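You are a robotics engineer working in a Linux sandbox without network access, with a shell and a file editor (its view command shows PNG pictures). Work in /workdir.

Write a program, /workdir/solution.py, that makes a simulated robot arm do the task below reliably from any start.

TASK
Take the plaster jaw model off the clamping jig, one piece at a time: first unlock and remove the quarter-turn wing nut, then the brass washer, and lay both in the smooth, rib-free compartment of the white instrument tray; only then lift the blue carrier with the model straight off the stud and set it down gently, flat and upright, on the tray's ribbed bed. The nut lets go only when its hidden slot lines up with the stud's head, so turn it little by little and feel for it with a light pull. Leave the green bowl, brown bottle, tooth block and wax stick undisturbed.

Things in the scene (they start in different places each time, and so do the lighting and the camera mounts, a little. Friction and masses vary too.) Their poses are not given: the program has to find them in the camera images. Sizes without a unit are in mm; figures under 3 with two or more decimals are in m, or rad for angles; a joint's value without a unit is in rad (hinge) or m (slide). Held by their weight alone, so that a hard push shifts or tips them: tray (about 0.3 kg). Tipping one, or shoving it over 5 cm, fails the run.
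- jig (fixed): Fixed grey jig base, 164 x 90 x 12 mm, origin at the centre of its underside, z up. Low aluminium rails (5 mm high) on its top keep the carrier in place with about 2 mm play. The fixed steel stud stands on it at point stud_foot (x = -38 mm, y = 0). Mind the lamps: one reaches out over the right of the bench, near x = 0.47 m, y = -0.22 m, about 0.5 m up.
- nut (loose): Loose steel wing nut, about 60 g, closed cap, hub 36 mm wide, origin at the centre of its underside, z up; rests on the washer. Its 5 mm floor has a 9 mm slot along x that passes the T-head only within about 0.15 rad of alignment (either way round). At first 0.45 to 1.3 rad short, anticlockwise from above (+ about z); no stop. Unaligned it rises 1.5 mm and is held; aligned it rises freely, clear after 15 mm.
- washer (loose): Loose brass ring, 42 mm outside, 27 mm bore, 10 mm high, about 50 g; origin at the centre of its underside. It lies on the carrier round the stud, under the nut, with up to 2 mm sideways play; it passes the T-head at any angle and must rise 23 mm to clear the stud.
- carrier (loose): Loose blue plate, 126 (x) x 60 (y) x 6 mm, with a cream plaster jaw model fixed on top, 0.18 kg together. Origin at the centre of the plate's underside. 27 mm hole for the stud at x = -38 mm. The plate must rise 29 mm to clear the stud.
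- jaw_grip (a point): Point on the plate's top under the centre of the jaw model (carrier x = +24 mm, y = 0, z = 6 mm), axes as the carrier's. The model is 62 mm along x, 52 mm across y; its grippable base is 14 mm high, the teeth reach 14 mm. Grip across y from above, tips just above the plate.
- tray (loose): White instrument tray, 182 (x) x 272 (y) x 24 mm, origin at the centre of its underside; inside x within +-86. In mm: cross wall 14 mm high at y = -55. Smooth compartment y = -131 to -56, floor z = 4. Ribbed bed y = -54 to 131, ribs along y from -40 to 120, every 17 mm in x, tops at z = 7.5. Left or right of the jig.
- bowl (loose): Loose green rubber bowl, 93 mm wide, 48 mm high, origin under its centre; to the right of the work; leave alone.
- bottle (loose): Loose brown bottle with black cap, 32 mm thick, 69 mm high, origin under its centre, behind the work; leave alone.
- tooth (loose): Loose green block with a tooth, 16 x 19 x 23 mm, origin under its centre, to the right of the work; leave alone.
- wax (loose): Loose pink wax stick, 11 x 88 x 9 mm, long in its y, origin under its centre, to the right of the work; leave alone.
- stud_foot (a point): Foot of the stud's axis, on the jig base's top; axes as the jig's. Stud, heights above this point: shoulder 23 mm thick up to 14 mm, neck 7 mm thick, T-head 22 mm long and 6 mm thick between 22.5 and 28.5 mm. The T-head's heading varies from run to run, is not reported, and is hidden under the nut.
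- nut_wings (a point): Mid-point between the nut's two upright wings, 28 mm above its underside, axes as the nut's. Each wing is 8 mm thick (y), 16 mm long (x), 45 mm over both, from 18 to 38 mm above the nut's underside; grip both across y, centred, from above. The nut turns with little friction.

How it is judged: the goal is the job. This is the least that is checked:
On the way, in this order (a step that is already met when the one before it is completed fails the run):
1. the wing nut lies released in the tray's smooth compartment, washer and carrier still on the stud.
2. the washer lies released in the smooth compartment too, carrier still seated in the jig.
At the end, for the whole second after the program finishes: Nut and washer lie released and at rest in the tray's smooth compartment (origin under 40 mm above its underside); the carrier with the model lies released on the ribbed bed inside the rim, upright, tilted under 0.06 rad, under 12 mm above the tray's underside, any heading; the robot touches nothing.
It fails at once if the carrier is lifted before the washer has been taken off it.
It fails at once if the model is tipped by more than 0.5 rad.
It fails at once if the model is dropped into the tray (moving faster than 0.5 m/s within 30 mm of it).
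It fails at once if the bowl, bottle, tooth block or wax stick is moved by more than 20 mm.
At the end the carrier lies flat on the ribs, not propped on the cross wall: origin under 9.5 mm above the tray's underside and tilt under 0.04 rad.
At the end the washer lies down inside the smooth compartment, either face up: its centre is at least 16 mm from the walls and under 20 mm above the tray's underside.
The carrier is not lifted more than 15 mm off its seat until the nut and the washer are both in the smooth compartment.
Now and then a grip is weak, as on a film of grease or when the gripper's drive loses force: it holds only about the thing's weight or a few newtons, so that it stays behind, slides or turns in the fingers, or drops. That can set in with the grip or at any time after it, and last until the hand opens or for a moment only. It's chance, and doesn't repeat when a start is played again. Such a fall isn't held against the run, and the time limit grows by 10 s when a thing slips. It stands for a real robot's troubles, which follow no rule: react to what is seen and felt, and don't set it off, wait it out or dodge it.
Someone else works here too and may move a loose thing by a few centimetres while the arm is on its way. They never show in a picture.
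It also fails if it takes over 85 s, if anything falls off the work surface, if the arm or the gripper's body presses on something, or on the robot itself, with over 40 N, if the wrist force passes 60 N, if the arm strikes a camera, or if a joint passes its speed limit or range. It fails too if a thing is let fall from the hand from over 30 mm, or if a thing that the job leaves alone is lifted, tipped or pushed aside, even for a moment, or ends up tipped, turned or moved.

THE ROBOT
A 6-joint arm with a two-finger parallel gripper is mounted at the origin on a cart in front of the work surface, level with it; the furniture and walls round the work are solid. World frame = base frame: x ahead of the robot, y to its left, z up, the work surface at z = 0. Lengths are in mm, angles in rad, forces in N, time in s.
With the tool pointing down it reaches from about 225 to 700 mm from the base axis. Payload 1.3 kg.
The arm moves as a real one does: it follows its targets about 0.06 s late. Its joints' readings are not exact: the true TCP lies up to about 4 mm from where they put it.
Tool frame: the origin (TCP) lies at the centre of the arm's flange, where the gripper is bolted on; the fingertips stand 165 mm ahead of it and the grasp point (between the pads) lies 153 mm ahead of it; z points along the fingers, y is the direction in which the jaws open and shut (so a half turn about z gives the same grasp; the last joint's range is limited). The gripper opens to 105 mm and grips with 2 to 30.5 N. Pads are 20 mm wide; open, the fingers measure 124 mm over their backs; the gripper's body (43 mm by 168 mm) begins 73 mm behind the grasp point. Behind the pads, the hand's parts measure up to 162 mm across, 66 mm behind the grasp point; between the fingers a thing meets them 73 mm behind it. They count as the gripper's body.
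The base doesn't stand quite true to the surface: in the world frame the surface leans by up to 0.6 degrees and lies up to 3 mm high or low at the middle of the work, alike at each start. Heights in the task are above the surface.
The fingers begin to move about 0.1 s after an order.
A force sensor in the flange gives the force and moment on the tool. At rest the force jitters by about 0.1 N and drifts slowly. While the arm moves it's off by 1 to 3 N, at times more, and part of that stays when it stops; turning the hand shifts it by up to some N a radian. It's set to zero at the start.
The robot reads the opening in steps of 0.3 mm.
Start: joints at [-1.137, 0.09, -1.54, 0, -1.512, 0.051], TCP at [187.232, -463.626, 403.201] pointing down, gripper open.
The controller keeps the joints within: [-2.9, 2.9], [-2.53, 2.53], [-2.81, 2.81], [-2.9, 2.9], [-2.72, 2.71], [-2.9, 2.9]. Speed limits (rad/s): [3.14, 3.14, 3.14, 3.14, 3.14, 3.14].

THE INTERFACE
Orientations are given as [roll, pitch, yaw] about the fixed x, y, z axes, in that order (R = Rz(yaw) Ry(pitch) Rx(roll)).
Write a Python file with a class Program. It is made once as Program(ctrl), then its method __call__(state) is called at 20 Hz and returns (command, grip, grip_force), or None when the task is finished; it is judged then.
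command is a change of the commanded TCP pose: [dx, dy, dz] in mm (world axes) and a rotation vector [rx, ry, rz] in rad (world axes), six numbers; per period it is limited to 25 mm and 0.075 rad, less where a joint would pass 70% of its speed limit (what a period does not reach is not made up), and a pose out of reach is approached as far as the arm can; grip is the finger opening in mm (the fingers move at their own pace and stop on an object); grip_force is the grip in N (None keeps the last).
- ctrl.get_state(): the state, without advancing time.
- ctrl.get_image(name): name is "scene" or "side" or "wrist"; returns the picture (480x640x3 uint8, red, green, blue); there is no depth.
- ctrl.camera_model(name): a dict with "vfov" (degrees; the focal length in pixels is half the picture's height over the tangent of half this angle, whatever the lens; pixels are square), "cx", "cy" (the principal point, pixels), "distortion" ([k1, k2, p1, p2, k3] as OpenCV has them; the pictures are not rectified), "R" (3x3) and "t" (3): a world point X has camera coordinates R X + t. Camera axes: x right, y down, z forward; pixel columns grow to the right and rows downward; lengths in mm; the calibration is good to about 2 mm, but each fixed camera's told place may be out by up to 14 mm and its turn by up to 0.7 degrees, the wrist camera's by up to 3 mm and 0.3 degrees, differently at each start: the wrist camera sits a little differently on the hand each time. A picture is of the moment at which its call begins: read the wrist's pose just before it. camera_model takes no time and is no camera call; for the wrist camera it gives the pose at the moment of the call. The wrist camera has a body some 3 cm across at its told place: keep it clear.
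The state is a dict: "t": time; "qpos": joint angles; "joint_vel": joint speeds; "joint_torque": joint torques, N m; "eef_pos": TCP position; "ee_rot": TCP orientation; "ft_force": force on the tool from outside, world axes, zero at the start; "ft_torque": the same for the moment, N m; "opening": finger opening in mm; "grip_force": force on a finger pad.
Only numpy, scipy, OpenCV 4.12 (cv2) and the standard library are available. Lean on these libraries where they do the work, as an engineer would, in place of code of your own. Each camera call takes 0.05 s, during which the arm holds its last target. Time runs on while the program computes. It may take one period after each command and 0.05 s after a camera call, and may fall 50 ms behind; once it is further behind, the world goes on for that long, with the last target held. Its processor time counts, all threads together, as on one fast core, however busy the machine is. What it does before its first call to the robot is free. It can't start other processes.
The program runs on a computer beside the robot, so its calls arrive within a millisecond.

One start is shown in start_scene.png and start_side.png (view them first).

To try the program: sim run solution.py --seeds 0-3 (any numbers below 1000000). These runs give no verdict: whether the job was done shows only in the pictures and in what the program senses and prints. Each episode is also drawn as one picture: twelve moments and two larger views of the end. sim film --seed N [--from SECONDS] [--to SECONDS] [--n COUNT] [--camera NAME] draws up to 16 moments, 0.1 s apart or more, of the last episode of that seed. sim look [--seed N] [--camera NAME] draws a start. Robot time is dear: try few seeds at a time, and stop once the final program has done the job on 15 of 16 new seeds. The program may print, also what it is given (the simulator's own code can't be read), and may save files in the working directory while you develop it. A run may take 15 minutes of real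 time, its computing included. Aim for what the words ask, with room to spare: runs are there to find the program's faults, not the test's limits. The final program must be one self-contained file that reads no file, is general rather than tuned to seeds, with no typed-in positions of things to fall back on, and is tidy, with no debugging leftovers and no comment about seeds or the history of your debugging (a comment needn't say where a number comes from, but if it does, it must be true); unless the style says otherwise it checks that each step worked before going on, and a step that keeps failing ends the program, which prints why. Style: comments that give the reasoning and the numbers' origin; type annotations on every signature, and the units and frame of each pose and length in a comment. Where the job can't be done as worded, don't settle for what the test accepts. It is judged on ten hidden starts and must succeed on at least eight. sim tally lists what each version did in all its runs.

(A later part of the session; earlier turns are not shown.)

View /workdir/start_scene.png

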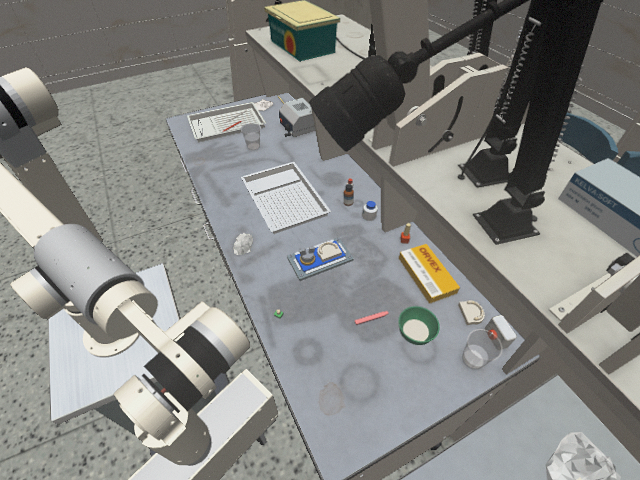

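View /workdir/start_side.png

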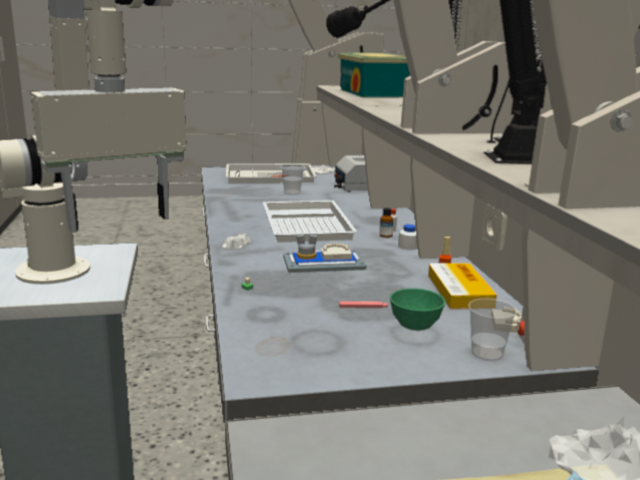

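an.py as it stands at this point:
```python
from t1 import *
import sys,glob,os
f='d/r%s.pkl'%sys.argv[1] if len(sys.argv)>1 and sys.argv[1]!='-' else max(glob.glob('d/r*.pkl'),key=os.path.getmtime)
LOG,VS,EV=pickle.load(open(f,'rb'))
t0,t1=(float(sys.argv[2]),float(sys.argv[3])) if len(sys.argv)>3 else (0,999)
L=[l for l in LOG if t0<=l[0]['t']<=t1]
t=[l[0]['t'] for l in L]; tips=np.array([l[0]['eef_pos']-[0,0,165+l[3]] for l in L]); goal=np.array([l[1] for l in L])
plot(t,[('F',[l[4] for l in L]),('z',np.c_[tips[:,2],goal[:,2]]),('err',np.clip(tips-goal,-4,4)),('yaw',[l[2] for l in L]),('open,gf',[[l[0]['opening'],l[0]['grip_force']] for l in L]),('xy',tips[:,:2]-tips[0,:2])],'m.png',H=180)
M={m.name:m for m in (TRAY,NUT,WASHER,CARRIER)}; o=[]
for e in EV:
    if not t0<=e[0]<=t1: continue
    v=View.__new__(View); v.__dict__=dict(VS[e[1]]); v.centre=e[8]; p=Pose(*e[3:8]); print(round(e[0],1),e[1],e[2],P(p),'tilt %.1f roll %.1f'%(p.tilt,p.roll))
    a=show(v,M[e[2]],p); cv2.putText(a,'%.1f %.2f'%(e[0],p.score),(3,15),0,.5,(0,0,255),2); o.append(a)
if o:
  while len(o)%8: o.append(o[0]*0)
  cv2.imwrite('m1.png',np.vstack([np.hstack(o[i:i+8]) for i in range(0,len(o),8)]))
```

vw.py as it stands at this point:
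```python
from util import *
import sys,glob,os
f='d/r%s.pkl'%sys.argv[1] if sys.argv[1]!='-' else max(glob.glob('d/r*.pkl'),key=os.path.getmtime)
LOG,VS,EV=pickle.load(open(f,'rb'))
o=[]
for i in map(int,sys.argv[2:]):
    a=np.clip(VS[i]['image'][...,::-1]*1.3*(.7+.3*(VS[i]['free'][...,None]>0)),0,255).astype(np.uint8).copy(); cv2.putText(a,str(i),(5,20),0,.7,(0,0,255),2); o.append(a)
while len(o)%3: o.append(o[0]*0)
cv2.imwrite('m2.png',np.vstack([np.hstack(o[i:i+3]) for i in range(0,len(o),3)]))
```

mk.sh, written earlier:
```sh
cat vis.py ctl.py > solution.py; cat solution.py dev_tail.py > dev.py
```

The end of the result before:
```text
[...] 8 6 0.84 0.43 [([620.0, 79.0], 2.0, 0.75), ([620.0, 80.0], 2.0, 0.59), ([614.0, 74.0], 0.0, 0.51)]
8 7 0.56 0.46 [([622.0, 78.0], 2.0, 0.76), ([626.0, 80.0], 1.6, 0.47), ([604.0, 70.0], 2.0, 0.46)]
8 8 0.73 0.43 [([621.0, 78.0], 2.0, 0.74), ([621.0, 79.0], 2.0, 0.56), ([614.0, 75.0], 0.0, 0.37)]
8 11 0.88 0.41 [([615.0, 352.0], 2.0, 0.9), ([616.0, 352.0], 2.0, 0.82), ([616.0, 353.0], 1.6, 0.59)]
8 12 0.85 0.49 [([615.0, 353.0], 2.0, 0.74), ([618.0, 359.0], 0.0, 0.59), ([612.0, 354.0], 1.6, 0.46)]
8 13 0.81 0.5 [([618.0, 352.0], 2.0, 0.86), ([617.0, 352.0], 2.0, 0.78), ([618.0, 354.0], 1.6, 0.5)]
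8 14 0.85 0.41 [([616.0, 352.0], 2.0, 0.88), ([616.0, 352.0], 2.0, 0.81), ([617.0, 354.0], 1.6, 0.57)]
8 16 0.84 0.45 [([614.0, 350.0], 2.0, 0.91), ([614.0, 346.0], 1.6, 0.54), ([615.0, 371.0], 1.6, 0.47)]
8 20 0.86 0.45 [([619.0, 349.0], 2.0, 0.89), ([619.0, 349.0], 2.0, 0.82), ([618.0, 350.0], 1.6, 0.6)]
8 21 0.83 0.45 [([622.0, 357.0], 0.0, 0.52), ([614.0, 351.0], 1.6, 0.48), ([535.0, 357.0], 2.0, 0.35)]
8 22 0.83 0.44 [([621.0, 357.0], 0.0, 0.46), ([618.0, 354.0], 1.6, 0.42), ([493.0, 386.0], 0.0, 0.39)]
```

```bash
cd /workdir; sh mk.sh; . ./fn.sh; drop "(60,0,90)" 7-8; drop "(170,50,0)" 9;  drop "(0,0,40)" 10
```

```text
seed 7: ran (81.94 s, 5.49 s of it while the program computed)
  peaks (forces smoothed over 0.04 s; joint_speed as a share of its limit): {'wrist_N': 13.8, 'joint_speed': 0.46}
  printed:
    [ 14.6 s] nut: the fingers have slid up the wings
    [ 21.7 s] nut: the pads press with only 11 N
    [ 27.6 s] the nut came up after a turn of 0.00 rad
    [ 28.3 s] TEST drop 0 at [531. 216.  79.]
    [ 28.7 s] nut: it slipped out of the fingers
    [ 60.3 s] TEST drop 2 at [570. 170.  71.]
    [ 60.9 s] carrier: it slipped out of the fingers
    [ 65.9 s] carrier: the fingertips came down on something
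    [ 70.5 s] carrier: the fingertips came down on something
    [ 75.1 s] carrier: the fingertips came down on something
    [ 79.7 s] carrier: the fingertips came down on something
    [ 80.6 s] stopping: the carrier is not in place after 5 tries
    log 14940080 fix [ 0.6 -0.8 -0.2] level -2.3 stud [502.7 273.5]
    tray [556. -30.] -3.0 {'nut': ([-45.3, -85.0], 0.64), 'washer': ([36.1, -99.9], 0.87), 'carrier': ([-21.5, -174.8], 0.89)}
seed 8: stopped at 85.00 s: out of time (85.0 s, 9.03 s of it while the program computed)
  peaks (forces smoothed over 0.04 s; joint_speed as a share of its limit): {'wrist_N': 24.2, 'joint_speed': 0.45}; upsets: ['tray was moved 16 mm at 15.0 s']
  printed:
    [ 14.1 s] the nut came up after a turn of 1.08 rad
    [ 14.7 s] TEST drop 0 at [525.  29.  78.]
    [ 15.1 s] nut: it slipped out of the fingers
    [ 21.4 s] nut: the hand met something on its way
    [ 57.6 s] TEST drop 2 at [578.  74.  74.]
    [ 58.2 s] carrier: it slipped out of the fingers
    [ 65.4 s] carrier: the fingers closed to 0 mm, not 52 mm
    [ 71.6 s] carrier: the fingers closed to 0 mm, not 52 mm
    [ 77.8 s] carrier: the fingers closed to 0 mm, not 52 mm
    [ 84.0 s] carrier: the fingers closed to 0 mm, not 52 mm
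    log 14940115 fix [ 1.7 -0.6  0.2] level 0.1 stud [504.3 -30.1]
    tray [571. 270.] 3.07 {'nut': ([-43.2, -83.4], 0.61), 'washer': ([37.6, -90.3], 0.78), 'carrier': ([-9.6, 210.9], 0.74)}
seed 7 drawn, picture: /workdir/pics/film_14_7.png
seed 8 drawn, picture: /workdir/pics/film_14_8.png
2 run
seed 9: ran (53.73 s, 4.78 s of it while the program computed)
  peaks (forces smoothed over 0.04 s; joint_speed as a share of its limit): {'wrist_N': 5.8, 'joint_speed': 0.47}; upsets: ['tray was moved 22 mm at 13.5 s']
  printed:
    [ 12.5 s] the nut came up after a turn of 0.34 rad
    [ 13.8 s] TEST drop 0 at [584.  96.  80.]
    [ 14.2 s] nut: it slipped out of the fingers
    [ 22.9 s] TEST drop 1 at [515. 204.  59.]
    [ 23.5 s] washer: it slipped out of the fingers
    [ 37.4 s] the nut is not in its place
    [ 52.0 s] done: nut, washer and carrier are in their places
    log 15059585 fix [-0.1  1.3 -0.7] level -2.2 stud [519.4 262.2]
    tray [542. -53.] -3.0 {'nut': ([-64.4, -91.8], 0.79), 'washer': ([40.4, -93.9], 0.7), 'carrier': ([0.1, 40.0], 0.82)}
seed 9 drawn, picture: /workdir/pics/film_15_9.png
1 run
seed 10: ran (53.2 s, 2.4 s of it while the program computed)
  peaks (forces smoothed over 0.04 s; joint_speed as a share of its limit): {'wrist_N': 5.35, 'joint_speed': 0.46}
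  printed:
    [ 13.1 s] the nut came up after a turn of 0.66 rad
    [ 38.8 s] TEST drop 2 at [590.  -9.  71.]
    [ 39.4 s] carrier: it slipped out of the fingers
    [ 51.5 s] done: nut, washer and carrier are in their places
    log 15138905 fix [ 2.  -2.2 -0.9] level 0.2 stud [529.9 -39.5]
    tray [549. 245.] -3.06 {'nut': ([-40.2, -91.1], 0.91), 'washer': ([40.9, -89.8], 0.86), 'carrier': ([-1.1, 41.4], 0.55)}
seed 10 drawn, picture: /workdir/pics/film_16_10.png
1 run
```

```bash
cd /workdir; cp d/r14940080.pkl d/keep7b.pkl; cp d/r14940115.pkl d/keep8b.pkl; python3 an.py 14940080 60 70; python3 an.py 14940080 8 29 | cut -c1-90; python3 vw.py 14940080 -1 -2 -3; cp m2.png m3.png; cp m.png m4.png; python3 an.py 14940115 58 66;  python3 an.py 14940115 15 30 | awk '$(NF-4)>.5'; python3 vw.py 14940115 -1 -2 -3 6 7 8; python3 -c "
import cv2,numpy as np
cv2.imwrite('m2.png',np.vstack([cv2.imread('m3.png'),cv2.imread('m2.png')]))"
```

View /workdir/m4.png

View /workdir/m2.png

```text
62.3 19 tray [553.928 -27.894   0.   ] yaw -3.062 s 0.82 tilt 0.0 roll 0.0
62.3 19 carrier [552.2   143.798   4.   ] yaw 0.080 s 0.58 tilt 0.0 roll 0.0
64.0 20 carrier [553.049 146.28    4.   ] yaw 0.084 s 0.76 tilt 0.0 roll 0.0
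64.0 21 carrier [554.44  145.902   4.   ] yaw 0.082 s 0.74 tilt 0.0 roll 0.0
64.0 20 carrier [553.044 146.27    4.   ] yaw 0.084 s 0.71 tilt 0.0 roll 0.0
64.0 21 carrier [554.368 145.912   4.   ] yaw 0.083 s 0.67 tilt 0.0 roll 0.0
64.0 20 carrier [552.793 146.237  -0.374] yaw 0.084 s 0.91 tilt 0.0 roll 0.0
64.0 21 carrier [553.058 145.577  -0.374] yaw 0.084 s 0.88 tilt 0.0 roll 0.0
64.0 20 carrier [552.782 146.234  -0.576] yaw 0.084 s 0.91 tilt 0.0 roll 0.0
64.0 21 carrier [553.002 145.562  -0.576] yaw 0.084 s 0.88 tilt 0.0 roll 0.0
64.0 20 carrier [553.056 146.273   4.   ] yaw 0.084 s 0.70 tilt 0.0 roll 0.0
64.0 21 carrier [554.366 145.907   4.   ] yaw 0.083 s 0.66 tilt 0.0 roll 0.0
64.0 20 carrier [552.795 146.236  -0.308] yaw 0.084 s 0.91 tilt 0.0 roll 0.0
64.0 21 carrier [553.074 145.58   -0.308] yaw 0.084 s 0.88 tilt 0.0 roll 0.0
64.0 20 carrier [552.781 146.235  -0.568] yaw 0.084 s 0.91 tilt 0.0 roll 0.0
64.0 21 carrier [553.003 145.563  -0.568] yaw 0.084 s 0.88 tilt 0.0 roll 0.0
67.5 22 tray [555.231 -28.631   0.   ] yaw -3.045 s 0.81 tilt 0.0 roll 0.0
67.5 22 carrier [552.875 146.178   4.   ] yaw 0.084 s 0.81 tilt 0.0 roll 0.0
68.6 23 carrier [553.028 146.296   4.   ] yaw 0.084 s 0.75 tilt 0.0 roll 0.0
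68.6 24 carrier [554.425 145.897   4.   ] yaw 0.081 s 0.74 tilt 0.0 roll 0.0
68.6 23 carrier [553.05  146.284   4.   ] yaw 0.084 s 0.71 tilt 0.0 roll 0.0
68.6 24 carrier [554.309 145.931   4.   ] yaw 0.082 s 0.67 tilt 0.0 roll 0.0
68.6 23 carrier [552.81  146.213   0.093] yaw 0.084 s 0.90 tilt 0.0 roll 0.0
68.6 24 carrier [553.198 145.561   0.093] yaw 0.084 s 0.87 tilt 0.0 roll 0.0
68.6 23 carrier [552.787 146.202  -0.358] yaw 0.084 s 0.91 tilt 0.0 roll 0.0
68.6 24 carrier [553.076 145.516  -0.358] yaw 0.084 s 0.88 tilt 0.0 roll 0.0
68.6 23 carrier [553.053 146.303   4.   ] yaw 0.085 s 0.70 tilt 0.0 roll 0.0
68.6 24 carrier [554.308 145.936   4.   ] yaw 0.082 s 0.67 tilt 0.0 roll 0.0
68.6 23 carrier [552.816 146.211   0.128] yaw 0.084 s 0.90 tilt 0.0 roll 0.0
68.6 24 carrier [553.214 145.564   0.128] yaw 0.084 s 0.87 tilt 0.0 roll 0.0
68.6 23 carrier [552.787 146.2    -0.364] yaw 0.084 s 0.91 tilt 0.0 roll 0.0
68.6 24 carrier [553.073 145.517  -0.364] yaw 0.084 s 0.88 tilt 0.0 roll 0.0
17.7 6 nut [503.945 272.953  28.   ] yaw -0.730 s 0.81 tilt 0.0 roll 0.0
23.5 7 nut [503.943 273.528  28.   ] yaw -0.728 s 0.82 tilt 0.0 roll 0.0
59.7 22 tray [572.225 267.902   0.   ] yaw 3.071 s 0.82 tilt 0.0 roll 0.0
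59.7 22 carrier [510.962  82.07    4.   ] yaw 1.993 s 0.25 tilt 0.0 roll 0.0
59.7 23 carrier [579.699  51.475  12.   ] yaw 0.164 s 0.63 tilt 0.0 roll 0.0
61.1 24 tray [571.398 268.95    0.   ] yaw 3.070 s 0.84 tilt 0.0 roll 0.0
61.1 24 carrier [563.159  58.379   4.   ] yaw 0.142 s 0.60 tilt 0.0 roll 0.0
62.4 25 carrier [563.009  58.261   4.   ] yaw 0.144 s 0.55 tilt 0.0 roll 0.0
62.4 26 carrier [560.168  57.21    4.   ] yaw 0.145 s 0.52 tilt 0.0 roll 0.0
62.4 25 carrier [562.996  58.234   4.   ] yaw 0.143 s 0.47 tilt 0.0 roll 0.0
62.4 26 carrier [560.12   57.254   4.   ] yaw 0.142 s 0.43 tilt 0.0 roll 0.0
62.4 25 carrier [566.156  58.725  14.968] yaw 0.144 s 0.76 tilt 0.0 roll 0.0
62.4 26 carrier [566.286  58.39   14.968] yaw 0.145 s 0.73 tilt 0.0 roll 0.0
62.4 25 carrier [566.155  58.731  14.827] yaw 0.145 s 0.76 tilt 0.0 roll 0.0
62.4 26 carrier [566.229  58.382  14.827] yaw 0.145 s 0.73 tilt 0.0 roll 0.0
62.4 25 carrier [562.987  58.247   4.   ] yaw 0.142 s 0.48 tilt 0.0 roll 0.0
62.4 26 carrier [560.128  57.22    4.   ] yaw 0.143 s 0.44 tilt 0.0 roll 0.0
62.4 25 carrier [566.155  58.718  14.954] yaw 0.144 s 0.76 tilt 0.0 roll 0.0
62.4 26 carrier [566.274  58.381  14.954] yaw 0.144 s 0.73 tilt 0.0 roll 0.0
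62.4 25 carrier [566.16   58.73   14.852] yaw 0.145 s 0.76 tilt 0.0 roll 0.0
62.4 26 carrier [566.238  58.383  14.852] yaw 0.145 s 0.73 tilt 0.0 roll 0.0
16.4 6 tray [570.929 264.912   0.   ] yaw 3.124 s 0.83 tilt 0.0 roll 0.0
18.0 8 nut [581.837  79.089  22.   ] yaw 2.813 s 0.54 tilt 1.6 roll 1.6
18.0 10 nut [582.29   78.097  22.   ] yaw 2.775 s 0.57 tilt 1.6 roll 1.6
18.0 10 nut [582.751  78.6    22.   ] yaw 2.783 s 0.51 tilt 1.6 roll 1.6
18.0 9 nut [582.455  78.132  22.   ] yaw 2.768 s 0.56 tilt 1.6 roll 1.6
18.0 9 nut [581.996  78.542  19.334] yaw 2.775 s 0.54 tilt 1.6 roll 1.6
18.0 9 nut [582.517  78.247  22.   ] yaw 2.773 s 0.55 tilt 1.6 roll 1.6
18.0 9 nut [582.095  78.492  19.782] yaw 2.775 s 0.54 tilt 1.6 roll 1.6
18.0 9 nut [582.621  78.364  22.   ] yaw 2.773 s 0.51 tilt 1.6 roll 1.6
18.0 9 nut [582.957  78.239  23.418] yaw 2.771 s 0.51 tilt 1.6 roll 1.6
18.0 9 nut [583.033  78.237  23.713] yaw 2.770 s 0.51 tilt 1.6 roll 1.6
22.6 11 tray [570.883 266.605   0.   ] yaw 3.122 s 0.78 tilt 0.0 roll 0.0
24.4 15 nut [567.206  85.326  22.   ] yaw -0.248 s 0.54 tilt 1.6 roll 1.6
24.4 14 nut [567.046  84.151  19.721] yaw -0.242 s 0.52 tilt 1.6 roll 1.6
24.4 14 nut [567.122  84.174  19.578] yaw -0.240 s 0.51 tilt 1.6 roll 1.6
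```

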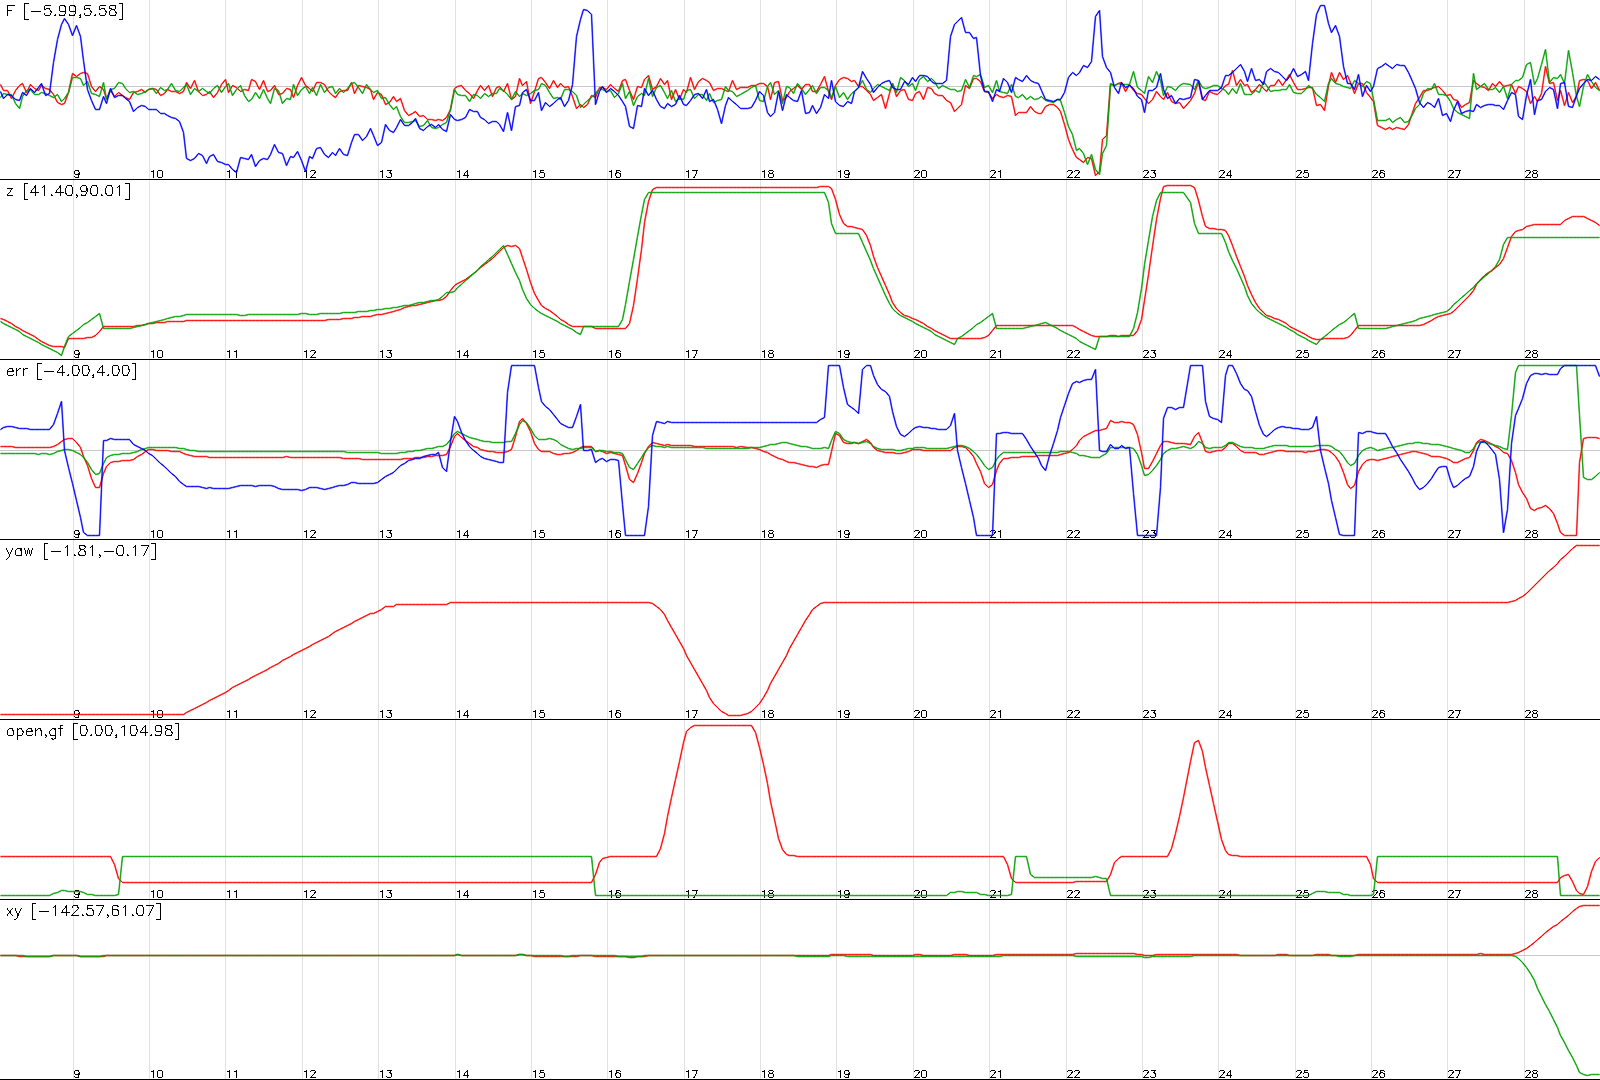

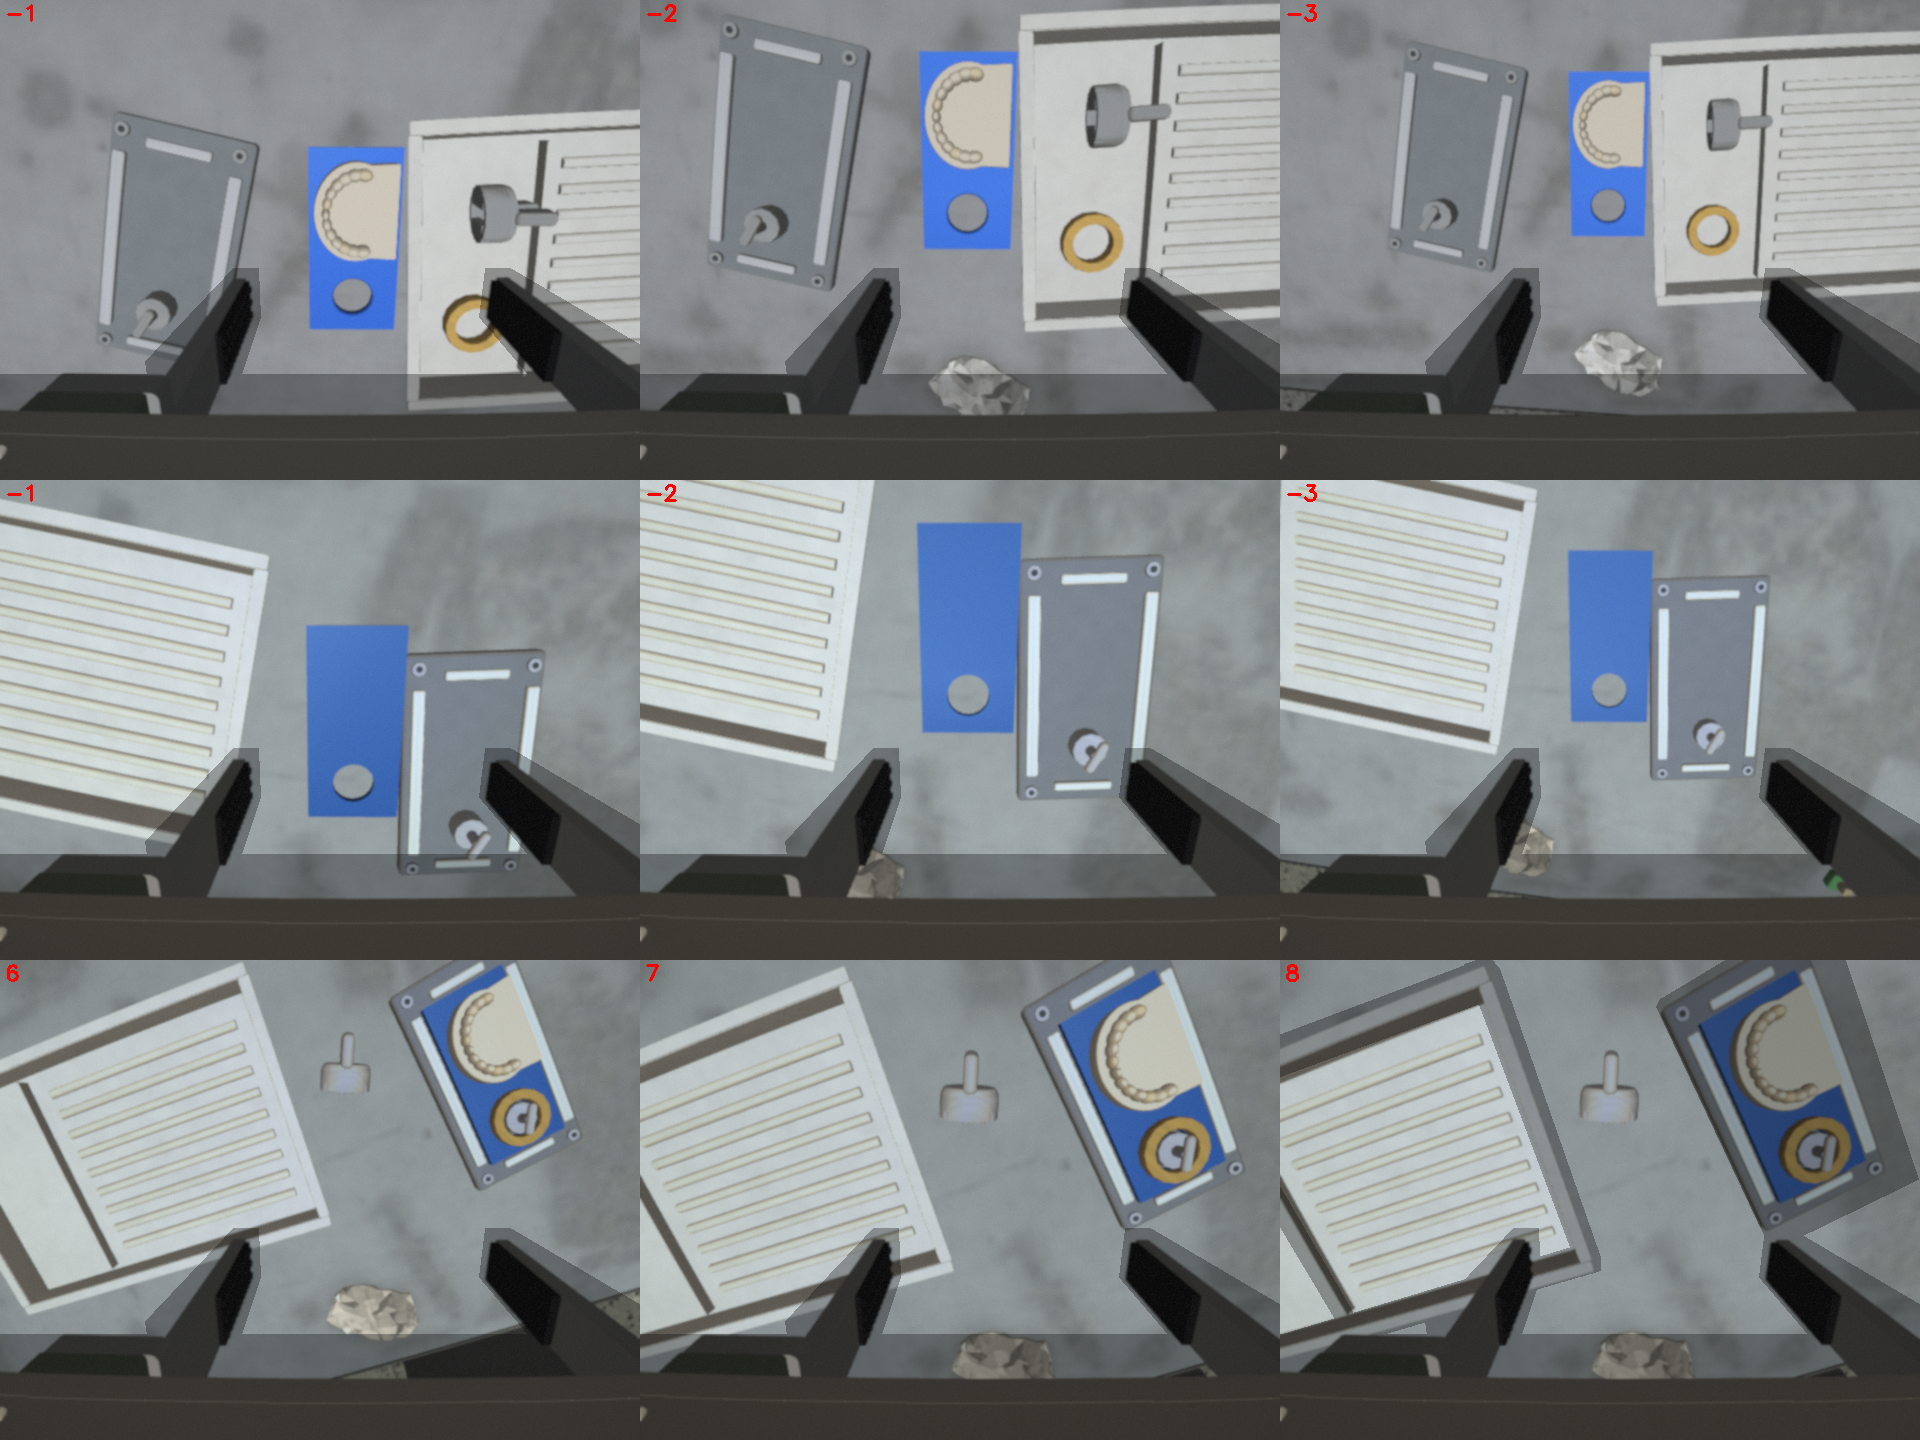

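```bash
cd /workdir; python3 an.py 15059585 30 42 | awk '$(NF-4)>.45';  python3 an.py 14940115 18 34 >/dev/null; python3 vw.py 15059585 16 17 18 19 20 21
```

View /workdir/m.png

View /workdir/m2.png

```text
32.8 15 tray [545.229 -54.644   0.   ] yaw -3.048 s 0.82 tilt 0.0 roll 0.0
37.4 16 tray [542.453 -53.489   0.   ] yaw -2.995 s 0.81 tilt 0.0 roll 0.0
37.4 16 washer [488.895  33.482   4.   ] yaw 0.000 s 0.77 tilt 0.0 roll 0.0
38.7 17 tray [542.832 -54.234   0.   ] yaw -2.996 s 0.84 tilt 0.0 roll 0.0
38.7 17 nut [592.94   45.848   4.   ] yaw 0.175 s 0.70 tilt 0.0 roll 0.0
38.7 17 nut [592.869  45.806   4.   ] yaw 0.177 s 0.78 tilt 0.0 roll 0.0
40.3 18 nut [592.986  46.075   4.   ] yaw 0.172 s 0.68 tilt 0.0 roll 0.0
40.3 18 nut [592.936  46.082   4.   ] yaw 0.170 s 0.72 tilt 0.0 roll 0.0
40.3 20 nut [593.005  45.38    4.   ] yaw 0.178 s 0.88 tilt 0.0 roll 0.0
40.3 20 nut [593.066  45.441   4.   ] yaw 0.172 s 0.92 tilt 0.0 roll 0.0
40.3 18 nut [592.892  46.05    4.   ] yaw 0.170 s 0.74 tilt 0.0 roll 0.0
40.3 20 nut [593.106  45.407   4.   ] yaw 0.170 s 0.91 tilt 0.0 roll 0.0
40.3 18 nut [592.898  46.05    4.205] yaw 0.171 s 0.74 tilt 0.0 roll 0.0
40.3 20 nut [593.16   45.432   4.205] yaw 0.170 s 0.92 tilt 0.0 roll 0.0
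40.3 18 nut [592.907  46.052   4.225] yaw 0.170 s 0.74 tilt 0.0 roll 0.0
40.3 20 nut [593.166  45.435   4.225] yaw 0.171 s 0.92 tilt 0.0 roll 0.0
40.3 18 nut [592.962  46.061   4.   ] yaw 0.172 s 0.71 tilt 0.0 roll 0.0
40.3 20 nut [593.064  45.366   4.   ] yaw 0.175 s 0.85 tilt 0.0 roll 0.0
40.3 18 nut [593.006  46.092   4.637] yaw 0.172 s 0.71 tilt 0.0 roll 0.0
40.3 20 nut [593.201  45.469   4.637] yaw 0.173 s 0.86 tilt 0.0 roll 0.0
40.3 18 nut [593.021  46.089   4.875] yaw 0.171 s 0.71 tilt 0.0 roll 0.0
40.3 20 nut [593.253  45.489   4.875] yaw 0.174 s 0.86 tilt 0.0 roll 0.0
40.3 18 nut [592.881  46.049   4.   ] yaw 0.169 s 0.74 tilt 0.0 roll 0.0
40.3 20 nut [593.11   45.422   4.   ] yaw 0.171 s 0.91 tilt 0.0 roll 0.0
40.3 18 nut [592.889  46.046   4.136] yaw 0.171 s 0.74 tilt 0.0 roll 0.0
40.3 20 nut [593.144  45.426   4.136] yaw 0.170 s 0.91 tilt 0.0 roll 0.0
40.3 18 nut [592.904  46.05    4.18 ] yaw 0.170 s 0.74 tilt 0.0 roll 0.0
40.3 20 nut [593.157  45.429   4.18 ] yaw 0.171 s 0.92 tilt 0.0 roll 0.0
40.3 18 nut [592.955  46.064   4.   ] yaw 0.171 s 0.71 tilt 0.0 roll 0.0
40.3 20 nut [593.047  45.413   4.   ] yaw 0.173 s 0.85 tilt 0.0 roll 0.0
40.3 18 nut [593.002  46.081   4.602] yaw 0.171 s 0.71 tilt 0.0 roll 0.0
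40.3 20 nut [593.19   45.459   4.602] yaw 0.174 s 0.86 tilt 0.0 roll 0.0
40.3 18 nut [593.026  46.093   4.86 ] yaw 0.171 s 0.71 tilt 0.0 roll 0.0
40.3 20 nut [593.253  45.496   4.86 ] yaw 0.173 s 0.86 tilt 0.0 roll 0.0
```

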